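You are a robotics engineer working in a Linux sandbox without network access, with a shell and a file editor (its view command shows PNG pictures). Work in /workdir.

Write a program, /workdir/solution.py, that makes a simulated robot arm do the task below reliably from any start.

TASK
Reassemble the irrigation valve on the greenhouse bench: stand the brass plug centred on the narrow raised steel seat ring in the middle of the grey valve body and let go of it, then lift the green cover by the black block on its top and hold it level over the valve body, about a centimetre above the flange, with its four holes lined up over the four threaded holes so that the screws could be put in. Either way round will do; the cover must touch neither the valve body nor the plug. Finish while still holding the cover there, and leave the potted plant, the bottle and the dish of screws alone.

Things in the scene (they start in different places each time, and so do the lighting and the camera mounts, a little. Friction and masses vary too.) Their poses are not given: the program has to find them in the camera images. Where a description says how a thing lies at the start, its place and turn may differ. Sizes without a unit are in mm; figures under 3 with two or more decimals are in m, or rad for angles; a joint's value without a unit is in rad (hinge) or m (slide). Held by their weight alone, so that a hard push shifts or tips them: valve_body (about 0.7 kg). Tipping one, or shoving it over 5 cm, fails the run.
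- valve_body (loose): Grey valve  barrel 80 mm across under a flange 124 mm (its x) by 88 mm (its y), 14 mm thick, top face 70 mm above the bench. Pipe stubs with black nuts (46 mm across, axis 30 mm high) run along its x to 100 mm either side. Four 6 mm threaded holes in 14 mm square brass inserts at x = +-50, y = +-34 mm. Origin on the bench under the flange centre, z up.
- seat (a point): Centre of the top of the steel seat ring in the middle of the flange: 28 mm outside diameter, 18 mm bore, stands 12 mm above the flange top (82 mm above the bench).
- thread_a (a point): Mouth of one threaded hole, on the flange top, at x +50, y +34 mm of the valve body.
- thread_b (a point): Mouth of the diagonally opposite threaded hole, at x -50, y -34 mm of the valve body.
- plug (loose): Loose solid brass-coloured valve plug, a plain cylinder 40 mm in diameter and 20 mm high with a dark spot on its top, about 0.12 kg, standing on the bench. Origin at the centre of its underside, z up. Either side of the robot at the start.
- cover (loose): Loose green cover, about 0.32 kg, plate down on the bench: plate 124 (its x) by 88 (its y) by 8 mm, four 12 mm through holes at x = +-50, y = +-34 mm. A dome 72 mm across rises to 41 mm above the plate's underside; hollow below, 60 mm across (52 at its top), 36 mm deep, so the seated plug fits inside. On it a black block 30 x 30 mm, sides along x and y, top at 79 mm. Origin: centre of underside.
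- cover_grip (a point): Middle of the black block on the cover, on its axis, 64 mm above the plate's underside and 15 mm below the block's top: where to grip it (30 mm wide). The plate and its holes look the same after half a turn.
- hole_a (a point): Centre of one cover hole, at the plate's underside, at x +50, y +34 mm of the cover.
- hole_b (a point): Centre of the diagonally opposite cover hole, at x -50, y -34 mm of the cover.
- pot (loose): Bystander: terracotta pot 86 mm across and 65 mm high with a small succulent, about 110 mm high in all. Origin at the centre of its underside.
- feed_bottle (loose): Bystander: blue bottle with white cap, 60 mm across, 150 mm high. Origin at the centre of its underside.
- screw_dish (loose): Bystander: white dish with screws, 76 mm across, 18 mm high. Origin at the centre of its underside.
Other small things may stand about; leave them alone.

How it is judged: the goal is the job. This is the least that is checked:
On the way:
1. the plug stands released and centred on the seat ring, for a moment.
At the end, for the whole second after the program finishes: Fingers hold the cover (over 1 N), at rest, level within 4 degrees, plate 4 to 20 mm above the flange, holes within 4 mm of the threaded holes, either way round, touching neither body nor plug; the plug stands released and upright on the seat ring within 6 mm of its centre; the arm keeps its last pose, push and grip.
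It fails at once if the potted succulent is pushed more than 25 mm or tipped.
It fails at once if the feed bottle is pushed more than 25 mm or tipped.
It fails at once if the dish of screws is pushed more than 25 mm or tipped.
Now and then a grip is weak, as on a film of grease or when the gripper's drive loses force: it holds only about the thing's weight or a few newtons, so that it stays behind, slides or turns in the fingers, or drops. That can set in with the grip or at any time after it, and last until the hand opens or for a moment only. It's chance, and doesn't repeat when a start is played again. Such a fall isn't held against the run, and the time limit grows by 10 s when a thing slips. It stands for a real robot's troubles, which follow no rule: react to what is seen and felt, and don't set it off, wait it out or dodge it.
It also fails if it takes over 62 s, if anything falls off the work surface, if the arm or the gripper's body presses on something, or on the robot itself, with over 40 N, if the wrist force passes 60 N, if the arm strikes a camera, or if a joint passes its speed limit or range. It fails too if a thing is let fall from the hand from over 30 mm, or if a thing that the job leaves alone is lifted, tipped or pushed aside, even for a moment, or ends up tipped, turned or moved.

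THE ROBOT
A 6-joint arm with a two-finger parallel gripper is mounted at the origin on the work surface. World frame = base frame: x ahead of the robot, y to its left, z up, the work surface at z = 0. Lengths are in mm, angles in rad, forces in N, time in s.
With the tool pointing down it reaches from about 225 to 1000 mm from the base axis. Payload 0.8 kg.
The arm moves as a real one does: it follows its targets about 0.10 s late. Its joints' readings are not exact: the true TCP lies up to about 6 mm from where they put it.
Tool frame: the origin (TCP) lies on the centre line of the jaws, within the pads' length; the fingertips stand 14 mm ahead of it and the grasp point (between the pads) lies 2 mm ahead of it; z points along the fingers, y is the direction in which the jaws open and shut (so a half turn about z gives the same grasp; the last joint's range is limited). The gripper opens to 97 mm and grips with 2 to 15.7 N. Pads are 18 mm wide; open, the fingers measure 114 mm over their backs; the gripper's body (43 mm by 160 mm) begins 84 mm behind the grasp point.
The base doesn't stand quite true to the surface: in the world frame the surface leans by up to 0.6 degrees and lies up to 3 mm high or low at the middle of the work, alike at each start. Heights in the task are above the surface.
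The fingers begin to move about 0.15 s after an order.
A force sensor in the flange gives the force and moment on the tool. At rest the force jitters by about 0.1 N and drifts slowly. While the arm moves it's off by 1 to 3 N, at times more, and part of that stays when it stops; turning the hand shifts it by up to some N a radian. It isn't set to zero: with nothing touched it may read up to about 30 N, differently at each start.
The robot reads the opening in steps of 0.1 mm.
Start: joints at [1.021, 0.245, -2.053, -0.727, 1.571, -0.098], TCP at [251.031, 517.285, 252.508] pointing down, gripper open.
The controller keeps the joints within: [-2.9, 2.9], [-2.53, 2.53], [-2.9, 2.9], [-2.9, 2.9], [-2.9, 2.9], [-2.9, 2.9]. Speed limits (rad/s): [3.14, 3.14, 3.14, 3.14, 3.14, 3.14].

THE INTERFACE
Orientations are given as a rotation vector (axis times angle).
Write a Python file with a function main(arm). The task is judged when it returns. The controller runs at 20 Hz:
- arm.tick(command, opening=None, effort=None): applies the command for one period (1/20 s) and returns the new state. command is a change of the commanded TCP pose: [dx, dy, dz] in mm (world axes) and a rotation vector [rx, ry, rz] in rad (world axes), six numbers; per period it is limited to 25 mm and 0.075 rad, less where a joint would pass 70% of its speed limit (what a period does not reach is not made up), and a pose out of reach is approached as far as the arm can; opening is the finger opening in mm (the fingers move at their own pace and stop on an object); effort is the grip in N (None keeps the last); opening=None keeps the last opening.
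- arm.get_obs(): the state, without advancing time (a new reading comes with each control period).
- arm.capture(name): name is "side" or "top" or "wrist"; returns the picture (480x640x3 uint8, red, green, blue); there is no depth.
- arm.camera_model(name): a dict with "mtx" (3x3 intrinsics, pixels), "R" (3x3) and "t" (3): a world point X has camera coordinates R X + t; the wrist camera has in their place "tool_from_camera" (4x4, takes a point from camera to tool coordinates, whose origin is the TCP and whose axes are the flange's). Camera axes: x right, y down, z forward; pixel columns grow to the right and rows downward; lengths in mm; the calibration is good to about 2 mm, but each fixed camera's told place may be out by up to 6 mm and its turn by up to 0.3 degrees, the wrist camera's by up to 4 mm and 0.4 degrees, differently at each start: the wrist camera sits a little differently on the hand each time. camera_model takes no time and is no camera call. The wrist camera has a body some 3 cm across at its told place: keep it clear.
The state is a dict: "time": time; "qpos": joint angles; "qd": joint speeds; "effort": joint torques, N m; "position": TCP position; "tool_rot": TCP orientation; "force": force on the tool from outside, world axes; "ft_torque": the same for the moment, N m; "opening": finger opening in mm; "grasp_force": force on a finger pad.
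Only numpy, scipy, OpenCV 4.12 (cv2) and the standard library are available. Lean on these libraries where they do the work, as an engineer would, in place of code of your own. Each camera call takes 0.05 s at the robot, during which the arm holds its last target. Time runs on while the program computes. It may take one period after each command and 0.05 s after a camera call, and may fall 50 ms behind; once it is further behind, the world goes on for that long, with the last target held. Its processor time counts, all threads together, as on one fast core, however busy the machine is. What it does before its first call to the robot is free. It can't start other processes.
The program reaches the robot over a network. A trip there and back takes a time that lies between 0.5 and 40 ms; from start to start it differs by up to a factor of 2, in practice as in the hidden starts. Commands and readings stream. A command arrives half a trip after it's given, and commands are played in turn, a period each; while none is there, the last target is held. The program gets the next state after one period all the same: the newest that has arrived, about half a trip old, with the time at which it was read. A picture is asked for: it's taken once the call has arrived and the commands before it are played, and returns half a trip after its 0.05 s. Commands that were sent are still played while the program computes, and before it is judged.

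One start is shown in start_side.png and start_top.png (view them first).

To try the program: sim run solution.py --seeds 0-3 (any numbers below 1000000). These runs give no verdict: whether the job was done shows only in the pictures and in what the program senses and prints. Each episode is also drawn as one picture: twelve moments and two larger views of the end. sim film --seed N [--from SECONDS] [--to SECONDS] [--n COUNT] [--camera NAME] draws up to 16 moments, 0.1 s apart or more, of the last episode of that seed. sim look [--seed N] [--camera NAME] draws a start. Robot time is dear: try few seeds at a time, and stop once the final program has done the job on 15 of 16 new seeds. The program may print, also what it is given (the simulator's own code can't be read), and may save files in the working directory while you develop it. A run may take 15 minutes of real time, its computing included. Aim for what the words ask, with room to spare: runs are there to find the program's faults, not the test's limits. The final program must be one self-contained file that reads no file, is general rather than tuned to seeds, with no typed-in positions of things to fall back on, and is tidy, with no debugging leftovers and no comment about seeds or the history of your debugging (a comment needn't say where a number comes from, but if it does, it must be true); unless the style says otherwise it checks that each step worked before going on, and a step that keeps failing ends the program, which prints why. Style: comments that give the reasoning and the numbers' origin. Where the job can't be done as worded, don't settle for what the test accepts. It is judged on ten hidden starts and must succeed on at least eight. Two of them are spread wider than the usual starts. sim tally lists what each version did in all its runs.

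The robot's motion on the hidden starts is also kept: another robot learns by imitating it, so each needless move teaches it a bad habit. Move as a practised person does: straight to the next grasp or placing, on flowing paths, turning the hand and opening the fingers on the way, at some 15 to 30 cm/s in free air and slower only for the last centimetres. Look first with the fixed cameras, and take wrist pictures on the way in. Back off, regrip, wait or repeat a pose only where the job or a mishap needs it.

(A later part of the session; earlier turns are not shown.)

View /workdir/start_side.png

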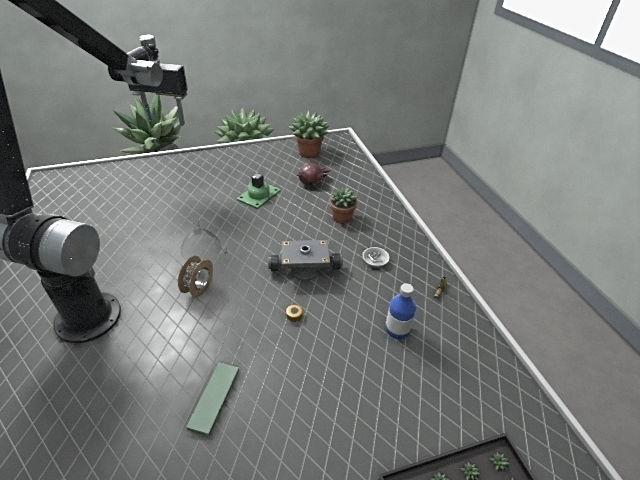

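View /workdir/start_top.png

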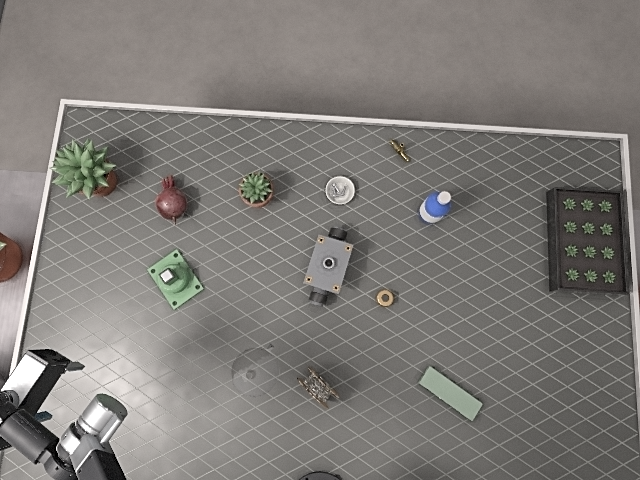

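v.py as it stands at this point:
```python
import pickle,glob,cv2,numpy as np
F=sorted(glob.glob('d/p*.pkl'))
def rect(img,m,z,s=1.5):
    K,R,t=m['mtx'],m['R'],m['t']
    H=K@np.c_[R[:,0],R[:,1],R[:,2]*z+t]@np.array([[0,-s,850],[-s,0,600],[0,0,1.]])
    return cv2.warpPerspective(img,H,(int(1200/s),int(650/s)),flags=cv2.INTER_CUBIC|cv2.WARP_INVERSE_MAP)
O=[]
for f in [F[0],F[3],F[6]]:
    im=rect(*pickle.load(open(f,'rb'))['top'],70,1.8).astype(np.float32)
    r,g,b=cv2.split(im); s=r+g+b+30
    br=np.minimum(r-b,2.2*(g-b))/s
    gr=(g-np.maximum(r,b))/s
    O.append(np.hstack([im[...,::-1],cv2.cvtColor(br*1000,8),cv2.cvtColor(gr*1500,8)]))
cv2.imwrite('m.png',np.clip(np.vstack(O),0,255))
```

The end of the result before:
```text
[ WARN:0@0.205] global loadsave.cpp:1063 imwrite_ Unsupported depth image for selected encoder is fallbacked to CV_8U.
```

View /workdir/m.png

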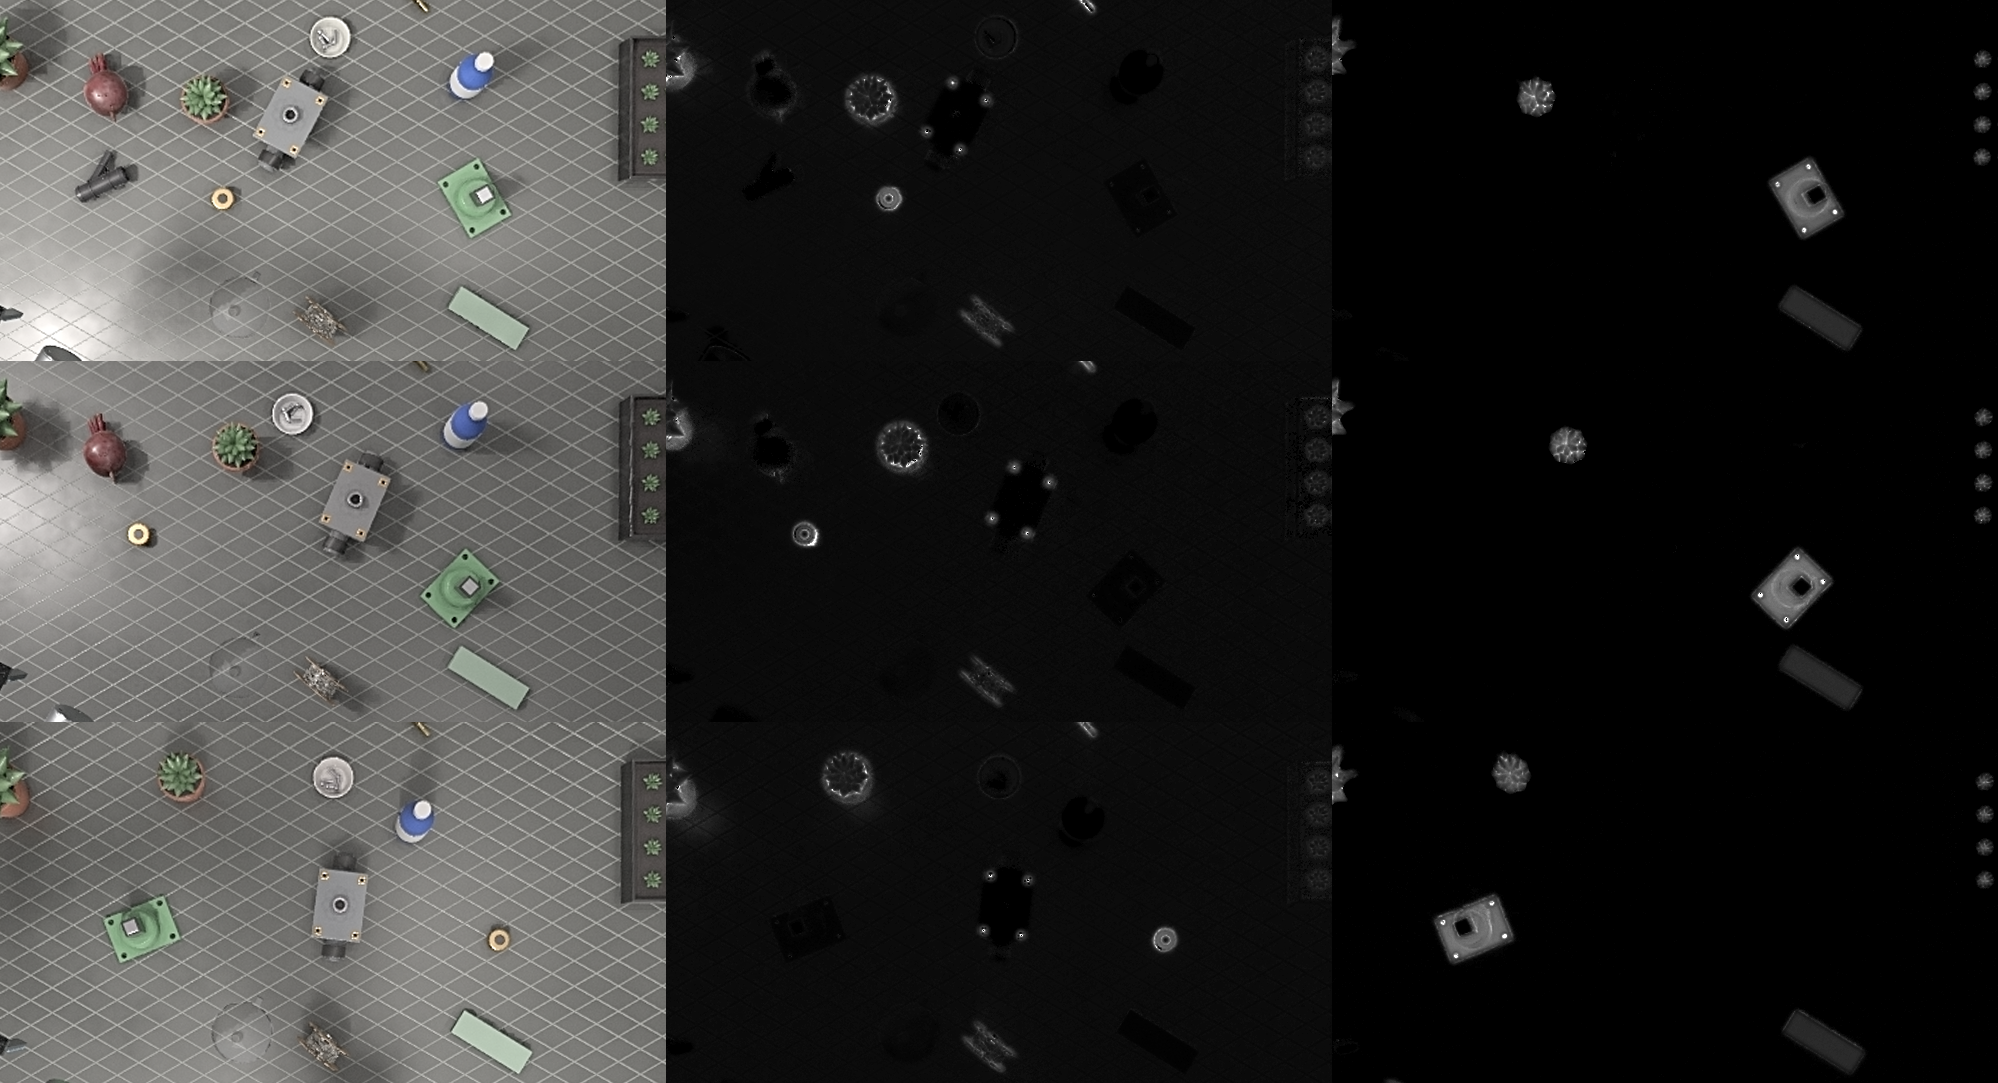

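```bash
cd /workdir; cat > coarse.py <<'E'
import cv2, numpy as np
from scipy.spatial.transform import Rotation
HOLES=np.array([[50.,34],[-50,34],[-50,-34],[50,-34]])
def rot2(a): return np.array([[np.cos(a),-np.sin(a)],[np.sin(a),np.cos(a)]])
class View:
    def __init__(s,img,K,R,t):
        s.img,s.K,s.R,s.t=img,K,R,t
    def plan(s,z,lo=(150,-600),hi=(900,600),step=2.):
        H=s.K@np.c_[s.R[:,0],s.R[:,1],s.R[:,2]*z+s.t]@np.array([[step,0,lo[0]],[0,step,lo[1]],[0,0,1.]])
        size=tuple(int(v) for v in (np.subtract(hi,lo)/step))
        im=cv2.warpPerspective(s.img,H,size,flags=cv2.INTER_LINEAR|cv2.WARP_INVERSE_MAP,borderMode=cv2.BORDER_REPLICATE).astype(np.float32)
        return im,np.array(lo,float),step
def blur(a,s): return cv2.GaussianBlur(a,(0,0),s)
def brass(im):
    r,g,b=cv2.split(im); return np.minimum(r-b,2.2*(g-b))/(r+g+b+30)
def green(im):
    r,g,b=cv2.split(im); return (g-np.maximum(r,b))/(r+g+b+30)
def peaks(a,n,thr,size=7):
    v,u=np.nonzero((a>=cv2.dilate(a,np.ones((size,size))))&(a>thr))
    o=np.argsort(-a[v,u])[:n]; return np.c_[u[o],v[o]].astype(float),a[v[o],u[o]]
def pattern(view,z,colour):
    im,lo,st=view.plan(z)
    y=im.mean(2); sm=blur(im,2/st)
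    around=cv2.morphologyEx(y,cv2.MORPH_CLOSE,np.ones((int(16/st)|1,)*2))
    dark=blur(1-(y+5)/(around+5),2/st)
    c=colour(sm)
    if colour is brass: c=c-blur(c,14/st)
    P,w=peaks(dark*np.clip(c/0.05,0,1),60,.12); P=P*st+lo
    best=(0,None)
    d=P[:,None]-P[None]; L=np.linalg.norm(d,axis=2)
    for i,j in zip(*np.nonzero(abs(L-100)<6)):
        a=np.arctan2(d[i,j,1],d[i,j,0]); R=rot2(a); c0=(P[i]+P[j])/2-R@[0,34]
        D=np.linalg.norm((HOLES@R.T+c0)[:,None]-P[None],axis=2); k=D.argmin(1); e=D.min(1)
        sc=(w[k]*np.clip(1-(e/7)**2,0,1)).sum()
        if sc>best[0]: best=(sc,c0,a,(e<6).sum(),w[k])
    return best
def plug(view):
    im,lo,st=view.plan(20)
    c=np.clip(brass(blur(im,1)),0,.1)
    r=np.hypot(*np.mgrid[-18:19,-18:19])*st
    k=(r<19)/(r<19).sum()-((r>25)&(r<34))/((r>25)&(r<34)).sum()
    P,w=peaks(cv2.filter2D(c,-1,k),4,.01,15)
    return P*st+lo,w
if __name__=='__main__':
    import pickle,glob,time
    np.set_printoptions(precision=3,suppress=True,linewidth=200)
    for f in sorted(glob.glob('d/p*.pkl')):
        img,m=pickle.load(open(f,'rb'))['top']; v=View(img,m['mtx'],m['R'],m['t'])
        t=time.process_time()
        print(pattern(v,70,brass),pattern(v,8,green),sep='\n');P,w=plug(v);print(P.ravel(),w,time.process_time()-t);print()
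E
python3 coarse.py
```

```text
(np.float64(1.8791789146900717), array([642.281,  77.848]), np.float64(2.642245931909663), np.int64(4), array([0.466, 0.522, 0.405, 0.494], dtype=float32))
(np.float64(2.7227861548296977), array([ 499.911, -269.607]), np.float64(-2.6149653821560426), np.int64(4), array([0.739, 0.674, 0.636, 0.699], dtype=float32))
[ 498.  204.  898. -150.  730.  598.  662.  208.] [0.07  0.053 0.045 0.024] 0.09556791200000003

(np.float64(1.6291963194637211), array([553.205, 163.589]), np.float64(0.4636476090008061), np.int64(4), array([0.435, 0.468, 0.393, 0.386], dtype=float32))
(np.float64(2.683837528474739), array([ 493.132, -297.748]), np.float64(0.1218424370199172), np.int64(4), array([0.682, 0.803, 0.708, 0.619], dtype=float32))
[ 370.  290.  730.  598.  872. -142.  680. -198.] [0.065 0.056 0.045 0.026] 0.09337463999999995

(np.float64(1.8582631787620856), array([502.12 ,  47.929]), np.float64(2.7133285007131382), np.int64(4), array([0.488, 0.483, 0.432, 0.494], dtype=float32))
(np.float64(2.6298791638960077), array([ 518.152, -214.281]), np.float64(-1.0714496051147666), np.int64(4), array([0.602, 0.718, 0.595, 0.727], dtype=float32))
[ 514.  194.  870. -154.  748.  598.  718.  598.] [0.072 0.047 0.033 0.029] 0.08353516900000013

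(np.float64(1.921173695832859), array([600.443, -37.18 ]), np.float64(-0.41012734054149097), np.int64(4), array([0.487, 0.498, 0.46 , 0.517], dtype=float32))
(np.float64(3.015329431963603), array([ 445.701, -242.622]), np.float64(2.370278066015205), np.int64(4), array([0.827, 0.737, 0.725, 0.793], dtype=float32))
[ 542.  356.  732.  598.  898. -150.  876. -160.] [0.056 0.052 0.046 0.039] 0.093353244

(np.float64(1.9589205807711612), array([533.289,  41.892]), np.float64(-3.061762667877556), np.int64(4), array([0.509, 0.523, 0.462, 0.473], dtype=float32))
(np.float64(2.854763736894711), array([ 574.668, -204.66 ]), np.float64(2.9441970937399127), np.int64(4), array([0.737, 0.792, 0.548, 0.829], dtype=float32))
[ 544.  180.  898. -152.  870. -164.  756.  598.] [0.072 0.041 0.039 0.035] 0.09155821899999994

(np.float64(1.8597074135849379), array([515.553, 109.826]), np.float64(-0.22082876972934834), np.int64(4), array([0.484, 0.453, 0.535, 0.407], dtype=float32))
(np.float64(2.7159821900641123), array([424.888, 322.182]), np.float64(0.26448838254923257), np.int64(4), array([0.606, 0.84 , 0.698, 0.651], dtype=float32))
[ 362. -260.  868. -160.  754.  598.  718.  598.] [0.076 0.047 0.037 0.037] 0.09005497399999984

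(np.float64(2.091577570726206), array([520.868, -11.748]), np.float64(-0.1218424370199172), np.int64(4), array([0.575, 0.524, 0.533, 0.532], dtype=float32))
(np.float64(2.686302970141617), array([480.338, 361.61 ]), np.float64(-1.1978086049948355), np.int64(4), array([0.676, 0.635, 0.707, 0.726], dtype=float32))
[ 462. -312.  868. -162.  742.  598.  716.  598.] [0.07  0.038 0.034 0.032] 0.08330025299999999

(np.float64(1.8889383584869153), array([587.52, -25.36]), np.float64(2.8577985443814655), np.int64(4), array([0.481, 0.491, 0.492, 0.464], dtype=float32))
(np.float64(2.945466705681285), array([ 462.19 , -172.622]), np.float64(-2.007423486608438), np.int64(4), array([0.819, 0.75 , 0.754, 0.652], dtype=float32))
[ 398.  170.  868. -162.  718.  598.  750.  598.] [0.072 0.044 0.04  0.038] 0.08423015699999992

(np.float64(1.8905118653482322), array([503.52, 109.36]), np.float64(0.28379410920832787), np.int64(4), array([0.504, 0.458, 0.512, 0.447], dtype=float32))
(np.float64(2.7996649263521416), array([419.452, 357.859]), np.float64(1.2679114584199251), np.int64(4), array([0.597, 0.757, 0.736, 0.783], dtype=float32))
[ 402. -358.  870. -164.  898. -152.  754.  598.] [0.07  0.041 0.04  0.031] 0.09267210000000015

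(np.float64(2.0610172823277444), array([484.888, -87.818]), np.float64(0.26448838254923257), np.int64(4), array([0.564, 0.531, 0.527, 0.467], dtype=float32))
(np.float64(2.863422097209632), array([411.022, 207.318]), np.float64(-2.1751018336611265), np.int64(4), array([0.749, 0.679, 0.82 , 0.745], dtype=float32))
[ 434. -192.  898. -148.  732.  598.  758.  598.] [0.066 0.051 0.04  0.038] 0.08181440699999998

(np.float64(1.9149675362659782), array([655.435,  31.027]), np.float64(-0.3470616035394905), np.int64(4), array([0.505, 0.476, 0.482, 0.473], dtype=float32))
(np.float64(2.2531845540903053), array([ 415.36, -251.52]), np.float64(-1.2870022175865687), np.int64(4), array([0.583, 0.55 , 0.619, 0.551], dtype=float32))
[430. 146. 726. 598. 752. 596. 704. -28.] [0.072 0.037 0.034 0.025] 0.08707881699999986

(np.float64(1.7242432373401966), array([478.474,  97.275]), np.float64(2.6690957180727293), np.int64(4), array([0.481, 0.419, 0.42 , 0.436], dtype=float32))
(np.float64(2.7961660553563554), array([367.751, 388.868]), np.float64(0.48166367755486145), np.int64(4), array([0.718, 0.812, 0.567, 0.714], dtype=float32))
[ 478. -350.  870. -152.  740.  598.  712.  598.] [0.067 0.044 0.037 0.034] 0.08707141600000012
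```

```bash
cd /workdir; sed '/^if __name__/,$d' coarse.py > probe2.py; cat >> probe2.py <<'E'
import pickle,time
def main(arm):
    m=arm.camera_model('top'); v=View(arm.capture('top'),m['mtx'],m['R'],m['t'])
    V=pattern(v,70,brass);C=pattern(v,8,green);P=plug(v)[0][0]
    o=arm.get_obs(); x=Rotation.from_rotvec(o['tool_rot']).as_matrix()[:,0]
    cur=np.r_[o['position'],np.arctan2(x[1],x[0])]
    log=[];pics=[]
    def go(g,op=None,name=''):
        nonlocal cur
        g=np.array(g,float);d=g-cur;n=int(max(np.linalg.norm(d[:3])/170,abs(d[3])/.7,.6)*20)
        s=np.linspace(0,1,n+1);s=s**3*(10-15*s+6*s*s)
        for a in np.diff(s):
            o=arm.tick(np.r_[d[:3]*a,0,0,d[3]*a],op);cur=cur+d*a;log.append((cur.copy(),o))
        for k in range(2):
            o0=arm.get_obs();im=arm.capture('wrist');pics.append((name,im,o0,arm.get_obs(),cur.copy()))
            if k==0:
                for i in range(5): log.append((cur.copy(),arm.tick(np.zeros(6))))
    w=lambda a,p:(a+p/2)%p-p/2
    vy=w(V[2],np.pi);cy=w(C[2],np.pi/2)
    go([*P,100,vy],70,'plug');go([*P,50,vy],70,'plug');go([*P,130,vy],70,'plug')
    go([*V[1],190,vy],40,'valve');go([*V[1],146,vy],40,'valve');go([*V[1],115,vy],40,'valve');go([*V[1],146,vy+.8],40,'valve')
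    go([*C[1],150,cy],70,'cover');go([*C[1],110,cy],70,'cover');go([*C[1],70,cy],70,'cover')
    pickle.dump(dict(log=log,pics=pics,m=arm.camera_model('wrist'),V=V,C=C,P=P),open('d/s%d.pkl'%time.time(),'wb'))
E
sim run probe2.py --seeds 1; cat > v.py <<'E'
import pickle,glob,cv2,numpy as np
np.set_printoptions(precision=2,suppress=True,linewidth=200)
D=pickle.load(open(sorted(glob.glob('d/s*.pkl'))[-1],'rb'))
I=[p[1][...,::-1] for p in D['pics'][1::2]]; I.pop(2)
cv2.imwrite('m.png',np.vstack([np.hstack(I[i:i+3]) for i in range(0,9,3)]))
for p in D['pics']: print(p[0],p[4],p[2]['time'],p[2]['position'],p[3]['time'],p[3]['position'],p[3]['tool_rot'],p[3]['force'])
for c,o in D['log'][:75]: print(o['time'],c,o['position'],o['force'],o['opening'])
print(D['m'])
E
python3 v.py
```

View /workdir/m.png

```text
seed 1: ran (16.0 s)
  peaks (forces smoothed over 0.04 s; joint_speed as a share of its limit): {'wrist_N': 0.82, 'joint_speed': 0.43}
seed 1 drawn, picture: /workdir/pics/film_13_1.png
1 run
plug [370.   290.   100.     0.46] 1.8167 [370.13 291.33 102.3 ] 1.9 [370.42 290.66 101.53] [-3.06 -0.72 -0.  ] [-1.53 -6.32 -2.29]
plug [370.   290.   100.     0.46] 2.15 [370.35 290.58 101.14] 2.2333 [370.29 290.55 101.01] [-3.06 -0.72 -0.  ] [-1.66 -6.44 -2.39]
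plug [370.   290.    50.     0.46] 2.8333 [369.44 290.03  53.03] 2.9167 [369.41 290.01  49.94] [ 3.06  0.72 -0.01] [-1.92 -6.46 -2.5 ]
plug [370.   290.    50.     0.46] 3.1667 [369.87 290.29  50.16] 3.25 [369.88 290.3   50.16] [ 3.06  0.72 -0.  ] [-1.58 -6.38 -2.26]
plug [370.   290.   130.     0.46] 3.85 [366.75 288.4  122.41] 3.9333 [367.19 288.67 127.92] [ 3.06  0.72 -0.01] [-2.26 -6.39 -2.83]
plug [370.   290.   130.     0.46] 4.1833 [368.88 289.69 129.22] 4.2667 [369.3  289.95 129.46] [ 3.06  0.72 -0.  ] [-1.88 -6.66 -2.83]
valve [553.21 163.59 190.     0.46] 5.6167 [552.51 164.51 192.94] 5.7 [553.29 163.87 192.03] [3.06 0.72 0.  ] [-2.02 -6.46 -2.67]
valve [553.21 163.59 190.     0.46] 5.95 [553.13 163.84 190.78] 6.0333 [553.13 163.84 190.67] [-3.06 -0.72  0.  ] [-2.23 -6.67 -2.09]
valve [553.21 163.59 146.     0.46] 6.6333 [555.77 164.35 150.46] 6.7167 [554.76 164.16 147.14] [-3.06 -0.72  0.  ] [-2.07 -6.99 -2.44]
valve [553.21 163.59 146.     0.46] 6.9667 [553.97 164.   146.51] 7.05 [553.74 163.96 146.37] [-3.06 -0.72  0.  ] [-1.14 -6.69 -2.52]
valve [553.21 163.59 115.     0.46] 7.65 [552.85 163.78 116.81] 7.7333 [552.94 163.81 115.  ] [-3.06 -0.72  0.  ] [-1.65 -6.44 -2.  ]
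valve [553.21 163.59 115.     0.46] 7.9833 [553.23 163.87 115.15] 8.0667 [553.24 163.85 115.15] [-3.06 -0.72  0.  ] [-1.45 -6.37 -2.14]
valve [553.21 163.59 146.     1.26] 9.1667 [548.88 163.03 139.84] 9.25 [549.56 163.16 141.1 ] [-2.53 -1.85  0.01] [ 1.78 -4.93 -2.89]
valve [553.21 163.59 146.     1.26] 9.5 [552.55 163.73 145.35] 9.5833 [552.9  163.79 145.95] [-2.53 -1.86  0.  ] [ 1.07 -5.08 -2.69]
cover [ 493.13 -297.75  150.      0.12] 12.2833 [ 493.25 -296.69  150.81] 12.3667 [ 493.28 -297.07  150.77] [3.14 0.19 0.  ] [-3.29 -5.94 -2.56]
cover [ 493.13 -297.75  150.      0.12] 12.6167 [ 493.4  -297.16  150.78] 12.6917 [ 493.42 -297.18  150.78] [3.14 0.19 0.  ] [-3.38 -5.66 -1.91]
cover [ 493.13 -297.75  110.      0.12] 13.2917 [ 493.87 -297.52  112.54] 13.3667 [ 493.54 -297.28  110.11] [-3.13 -0.19  0.  ] [-2.74 -6.2  -2.15]
cover [ 493.13 -297.75  110.      0.12] 13.6167 [ 493.55 -297.84  110.23] 13.6917 [ 493.51 -297.82  110.21] [-3.14 -0.19  0.  ] [-2.71 -6.31 -2.16]
cover [ 493.13 -297.75   70.      0.12] 14.2917 [ 492.52 -297.08   72.06] 14.3667 [ 492.57 -297.11   69.78] [-3.13 -0.19  0.  ] [-3.46 -6.31 -2.56]
cover [ 493.13 -297.75   70.      0.12] 14.6167 [ 492.88 -297.34   69.89] 14.6917 [ 492.88 -297.34   69.89] [-3.13 -0.19  0.  ] [-3.32 -6.46 -2.71]
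0.1167 [250.82 516.83 251.71   1.12] [250.79 516.88 251.74] [ 1.12 -5.8  -2.65] 96.55199999999999
0.1667 [250.99 516.49 251.48   1.12] [250.79 516.88 251.74] [ 0.8  -5.57 -2.64] 96.55199999999999
0.2167 [251.45 515.63 250.9    1.12] [250.79 516.88 251.74] [ 0.86 -5.68 -2.33] 96.55199999999999
0.2667 [252.28 514.05 249.84   1.11] [250.78 516.88 251.74] [ 0.75 -5.69 -2.55] 95.47200000000001
0.3167 [253.56 511.6  248.21   1.1 ] [250.97 517.09 251.94] [ 0.4  -5.55 -2.27] 90.612
0.3667 [255.36 508.19 245.93   1.09] [252.14 517.25 252.42] [ 0.7  -5.53 -2.32] 84.024
0.4167 [257.69 503.74 242.95   1.08] [253.65 515.85 251.61] [ 0.64 -4.53 -1.84] 76.89599999999999
0.4667 [260.59 498.23 239.26   1.07] [255.31 512.52 249.15] [ 0.61 -4.64 -1.62] 72.46799999999999
0.5167 [264.04 491.66 234.87   1.05] [257.37 507.77 245.62] [-0.35 -4.42 -1.6 ] 70.848
0.5667 [268.04 484.05 229.78   1.02] [260.04 501.92 241.46] [ 1.26 -4.29 -1.1 ] 70.30799999999999
0.6167 [272.54 475.48 224.05   1.  ] [263.34 495.14 236.89] [-0.32 -4.63 -2.61] 70.092
0.6667 [277.51 466.02 217.72   0.97] [267.21 487.5  232.01] [-0.37 -5.15 -3.39] 69.984
0.7167 [282.9  455.77 210.87   0.94] [271.64 479.16 227.03] [ 0.66 -5.42 -3.69] 69.984
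0.7667 [288.63 444.86 203.57   0.91] [276.56 470.04 221.91] [ 0.51 -4.61 -2.87] 69.984
0.8167 [294.64 433.42 195.92   0.88] [281.92 460.21 216.6 ] [-0.25 -4.83 -2.76] 69.984
0.8667 [300.86 421.58 188.     0.84] [287.65 449.69 210.33] [-0.31 -5.41 -2.96] 69.984
0.9167 [307.2  409.52 179.93   0.81] [293.63 438.53 203.15] [-1.04 -5.59 -2.84] 69.984
0.9667 [313.59 397.37 171.81   0.77] [299.8  426.87 195.38] [ 0.55 -5.46 -2.58] 69.984
1.0167 [319.93 385.3  163.74   0.74] [306.1  414.92 187.34] [-0.22 -6.69 -1.61] 69.984
1.0667 [326.14 373.47 155.82   0.7 ] [312.47 402.82 179.18] [-1.76 -6.23 -2.23] 69.984
1.1167 [332.16 362.02 148.17   0.67] [318.83 390.75 171.03] [-1.54 -6.54 -2.85] 69.984
1.1667 [337.89 351.11 140.87   0.64] [325.08 378.85 163.  ] [-2.25 -6.7  -3.91] 69.984
1.2167 [343.27 340.86 134.02   0.61] [331.15 367.27 155.2 ] [-1.05 -6.1  -2.7 ] 69.984
1.2667 [348.25 331.4  127.69   0.58] [336.95 356.16 147.68] [-0.7  -5.73 -1.95] 69.984
1.3167 [352.75 322.83 121.96   0.56] [342.42 345.66 140.6 ] [-1.1  -6.65 -1.27] 69.984
1.3667 [356.74 315.23 116.87   0.54] [347.51 335.89 133.99] [-0.51 -5.88 -1.37] 69.984
1.4167 [360.2  308.65 112.48   0.52] [352.14 326.95 127.95] [-0.52 -6.4  -2.76] 69.984
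1.4667 [363.1  303.14 108.79   0.5 ] [356.28 318.96 122.54] [-0.85 -5.58 -3.43] 69.984
1.5167 [365.43 298.69 105.81   0.49] [359.9  311.96 117.8 ] [-1.5  -7.01 -2.27] 69.984
1.5667 [367.23 295.28 103.53   0.48] [362.97 306.01 113.77] [-1.76 -6.09 -3.14] 69.984
1.6167 [368.51 292.83 101.89   0.47] [365.49 301.14 110.35] [-2.24 -5.17 -3.09] 69.984
1.6667 [369.34 291.25 100.84   0.47] [367.4  297.29 107.42] [-2.42 -5.81 -2.68] 69.984
1.7167 [369.8  290.39 100.26   0.46] [368.74 294.43 105.09] [-2.07 -6.69 -2.61] 69.984
1.7667 [369.97 290.05 100.03   0.46] [369.62 292.48 103.39] [-2.08 -6.23 -2.47] 69.984
1.8167 [370.   290.   100.     0.46] [370.13 291.33 102.3 ] [-1.97 -6.13 -2.48] 69.984
1.95 [370.   290.   100.     0.46] [370.44 290.64 101.41] [-1.76 -6.18 -2.34] 69.984
2.0 [370.   290.   100.     0.46] [370.46 290.64 101.37] [-1.83 -6.38 -2.19] 69.984
2.05 [370.   290.   100.     0.46] [370.43 290.64 101.31] [-1.77 -6.01 -1.98] 69.984
2.1 [370.   290.   100.     0.46] [370.4  290.62 101.24] [-1.77 -6.24 -1.76] 69.984
2.15 [370.   290.   100.     0.46] [370.35 290.58 101.14] [-2.   -6.21 -2.35] 69.984
2.2833 [370.   290.    99.75   0.46] [370.26 290.54 100.95] [-1.6  -6.21 -2.3 ] 69.984
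2.3333 [370.   290.    98.23   0.46] [370.23 290.51 100.85] [-2.   -6.4  -2.31] 69.984
2.3833 [370.   290.    94.82   0.46] [370.37 290.6  100.62] [-1.68 -6.21 -2.2 ] 69.984
2.4333 [370.   290.    89.51   0.46] [370.61 290.75  99.62] [-2.33 -6.67 -1.93] 69.984
2.4833 [370.   290.    82.67   0.46] [370.88 290.91  97.11] [-1.57 -6.14 -2.17] 69.984
2.5333 [370.   290.    75.     0.46] [371.03 290.99  92.67] [-2.02 -5.72 -1.55] 69.984
2.5833 [370.   290.    67.33   0.46] [370.99 290.98  86.48] [-1.52 -5.69 -1.9 ] 69.984
2.6333 [370.   290.    60.49   0.46] [370.85 290.89  79.12] [-1.58 -6.38 -1.53] 69.984
2.6833 [370.   290.    55.18   0.46] [370.56 290.71  71.3 ] [-1.5  -7.13 -1.64] 69.984
2.7333 [370.   290.    51.77   0.46] [370.18 290.48  63.85] [-2.13 -6.8  -2.01] 69.984
2.7833 [370.   290.    50.25   0.46] [369.78 290.23  57.57] [-1.71 -6.02 -1.44] 69.984
2.8333 [370.   290.    50.     0.46] [369.44 290.03  53.03] [-1.58 -6.35 -2.61] 69.984
2.9667 [370.   290.    50.     0.46] [369.66 290.16  49.97] [-2.15 -6.49 -2.06] 69.984
3.0167 [370.   290.    50.     0.46] [369.82 290.26  50.11] [-1.83 -6.36 -2.3 ] 69.984
3.0667 [370.   290.    50.     0.46] [369.86 290.29  50.14] [-2.12 -6.62 -1.99] 69.984
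3.1167 [370.   290.    50.     0.46] [369.87 290.29  50.15] [-1.72 -6.43 -2.12] 69.984
3.1667 [370.   290.    50.     0.46] [369.87 290.29  50.16] [-2.1  -6.63 -2.14] 69.984
3.3 [370.   290.    50.41   0.46] [369.87 290.3   50.15] [-2.23 -6.88 -2.05] 69.984
3.35 [370.   290.    52.84   0.46] [369.88 290.3   50.16] [-1.9  -6.88 -1.94] 69.984
3.4 [370.   290.    58.28   0.46] [369.87 290.29  50.2 ] [-1.82 -6.48 -2.09] 69.984
3.45 [370.   290.    66.79   0.46] [369.29 289.93  51.06] [-1.95 -6.13 -2.84] 69.984
3.5 [370.   290.    77.73   0.46] [368.53 289.48  54.55] [-1.91 -6.13 -4.24] 69.984
3.55 [370.   290.    90.     0.46] [367.96 289.13  61.31] [-1.71 -5.91 -4.19] 69.984
3.6 [370.   290.   102.27   0.46] [367.13 288.61  70.61] [-1.53 -6.66 -4.81] 69.984
3.65 [370.   290.   113.21   0.46] [365.97 287.92  81.59] [-1.93 -6.49 -4.6 ] 69.984
3.7 [370.   290.   121.72   0.46] [365.36 287.56  93.44] [-2.09 -7.05 -4.  ] 69.984
3.75 [370.   290.   127.16   0.46] [365.64 287.73 105.1 ] [-0.12 -6.26 -2.73] 69.984
3.8 [370.   290.   129.59   0.46] [366.23 288.09 115.12] [-0.82 -6.57 -2.19] 69.984
3.85 [370.   290.   130.     0.46] [366.75 288.4  122.41] [-1.26 -6.06 -2.65] 69.984
3.9833 [370.   290.   130.     0.46] [367.44 288.82 128.51] [-1.86 -6.24 -2.62] 69.984
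4.0333 [370.   290.   130.     0.46] [367.73 289.   128.59] [-1.94 -6.57 -2.94] 69.984
4.0833 [370.   290.   130.     0.46] [368.12 289.24 128.79] [-1.88 -6.44 -2.83] 69.984
4.1333 [370.   290.   130.     0.46] [368.53 289.48 129.02] [-1.74 -6.52 -3.11] 69.984
4.1833 [370.   290.   130.     0.46] [368.88 289.69 129.22] [-1.82 -6.65 -2.87] 69.984
4.3167 [370.09 289.94 130.03   0.46] [369.47 290.04 129.55] [-1.85 -6.63 -2.8 ] 69.984
{'mtx': array([[380.37,   0.  , 320.53],
       [  0.  , 380.37, 240.17],
       [  0.  ,   0.  ,   1.  ]]), 'tool_from_camera': array([[  -0.  ,   -0.97,   -0.25,   67.46],
       [   1.  ,   -0.  ,    0.  ,   18.13],
       [  -0.  ,   -0.25,    0.97, -139.01],
       [   0.  ,    0.  ,    0.  ,    1.  ]])}
```

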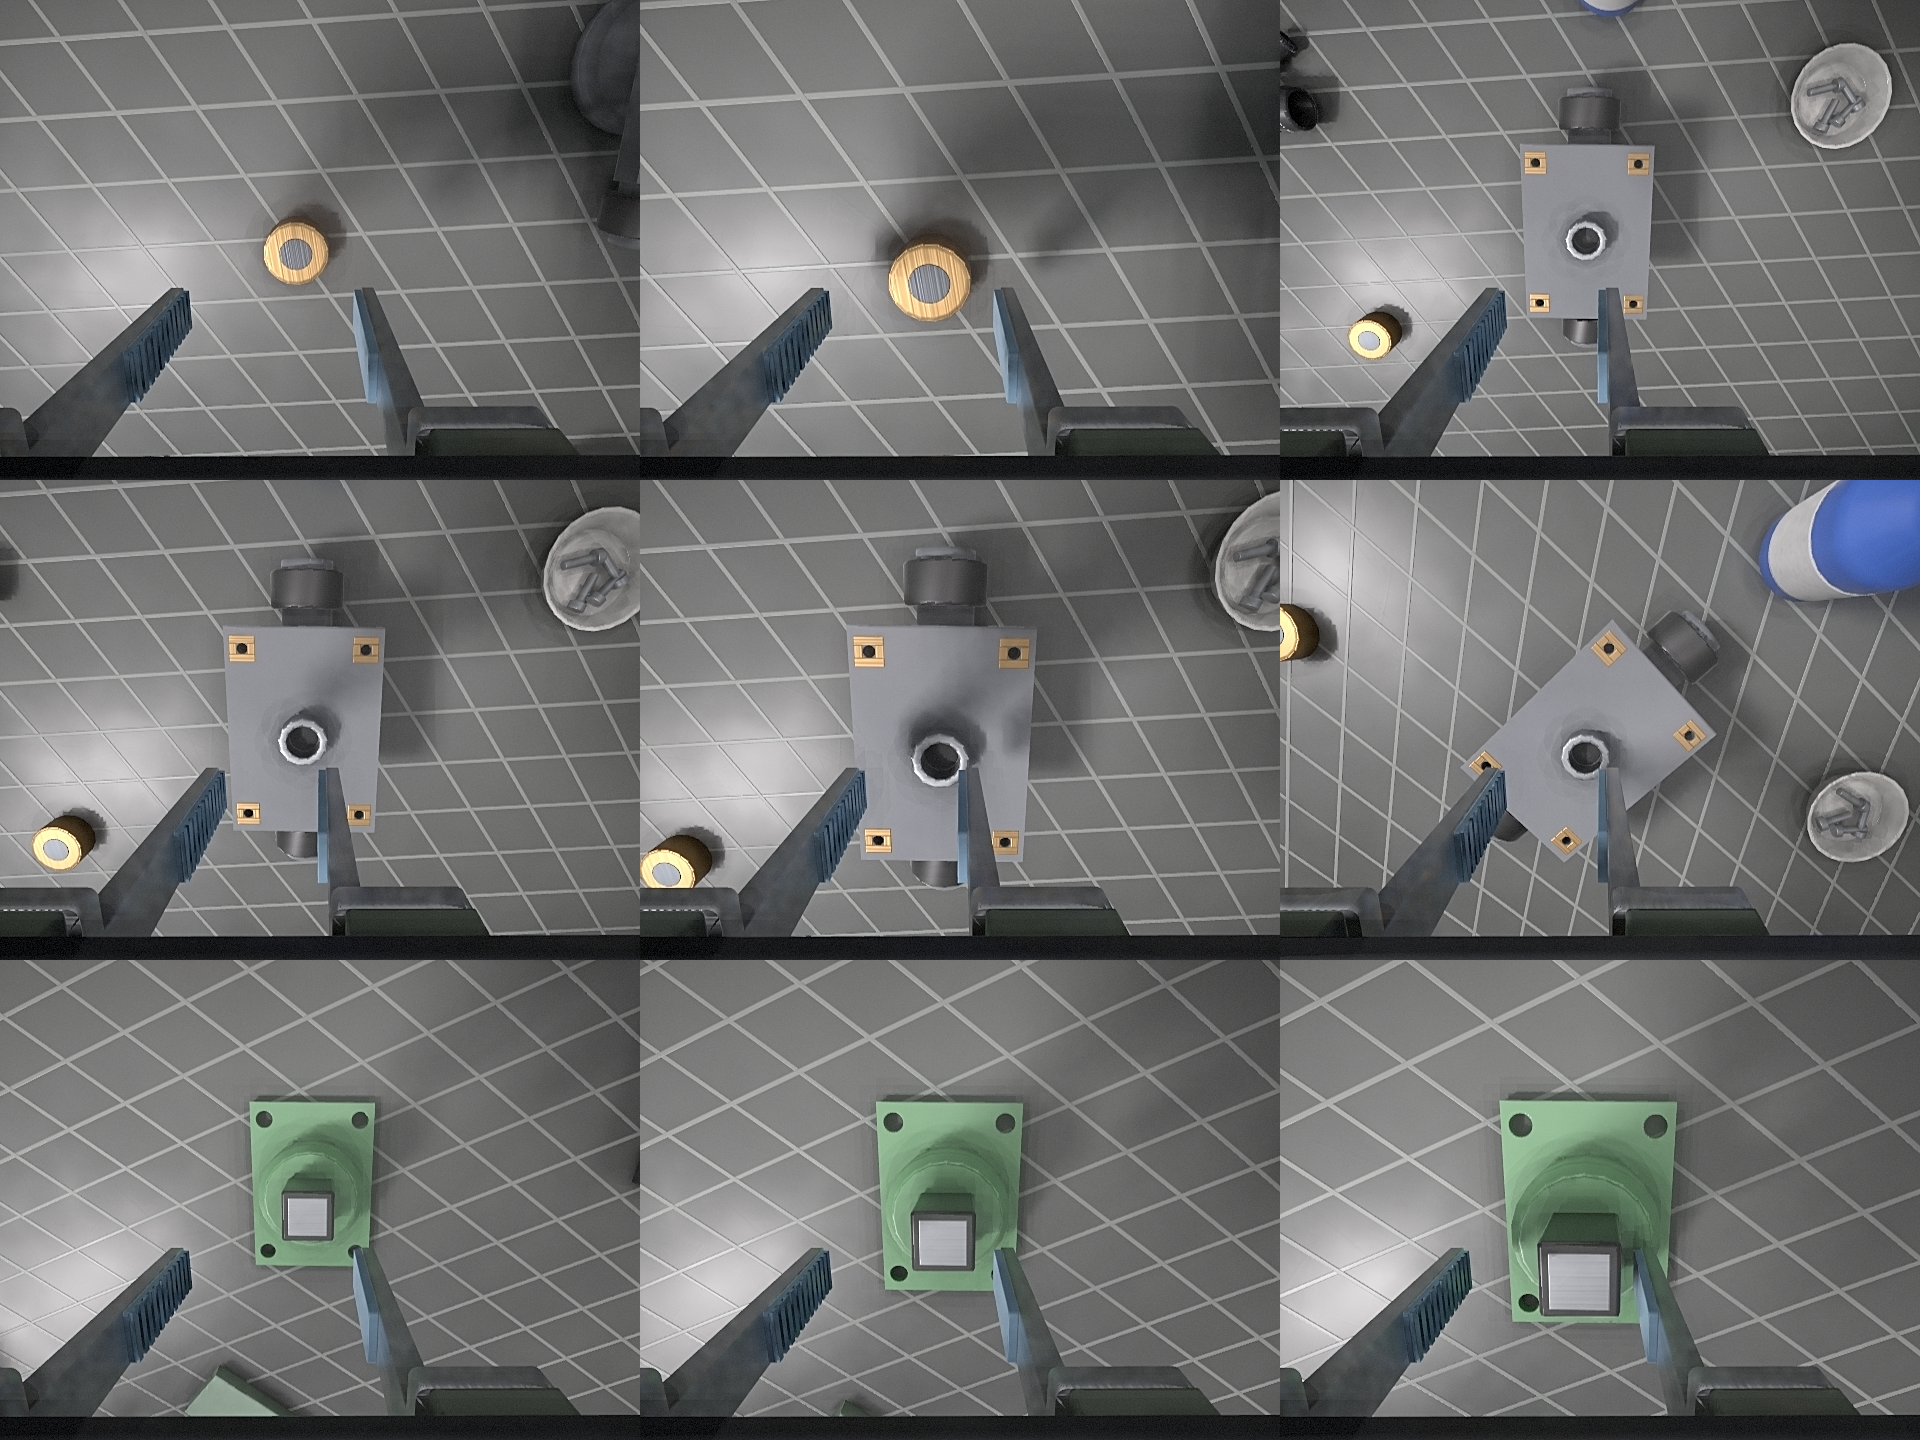

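```bash
cd /workdir; cat > v.py <<'E'
import pickle,glob,cv2,numpy as np
D=pickle.load(open(sorted(glob.glob('d/s*.pkl'))[-1],'rb'))
P=[p[1] for p in D['pics'][1::2]]
rows=[]
for im,(u,v) in ((P[1],(230,220)),(P[5],(190,120)),(P[9],(205,110)),(P[9],(235,250))):
    c=im[v:v+120,u:u+120].astype(np.float32); r,g,b=cv2.split(c)
    col=[c[...,::-1],cv2.cvtColor((r-b)*1.5+40,8),cv2.cvtColor((g-np.maximum(r,b))*3+40,8)]
    rows.append(np.vstack([cv2.resize(x,None,fx=4,fy=4,interpolation=0) for x in col]))
cv2.imwrite('m.png',np.clip(np.hstack(rows),0,255).astype(np.uint8))
s=cv2.imread('start_side.png')[190:320,150:280]
cv2.imwrite('m2.png',cv2.resize(s,None,fx=6,fy=6,interpolation=cv2.INTER_CUBIC))
E
python3 v.py
```

View /workdir/m.png

View /workdir/m2.png

View /workdir/pics/film_13_1.png

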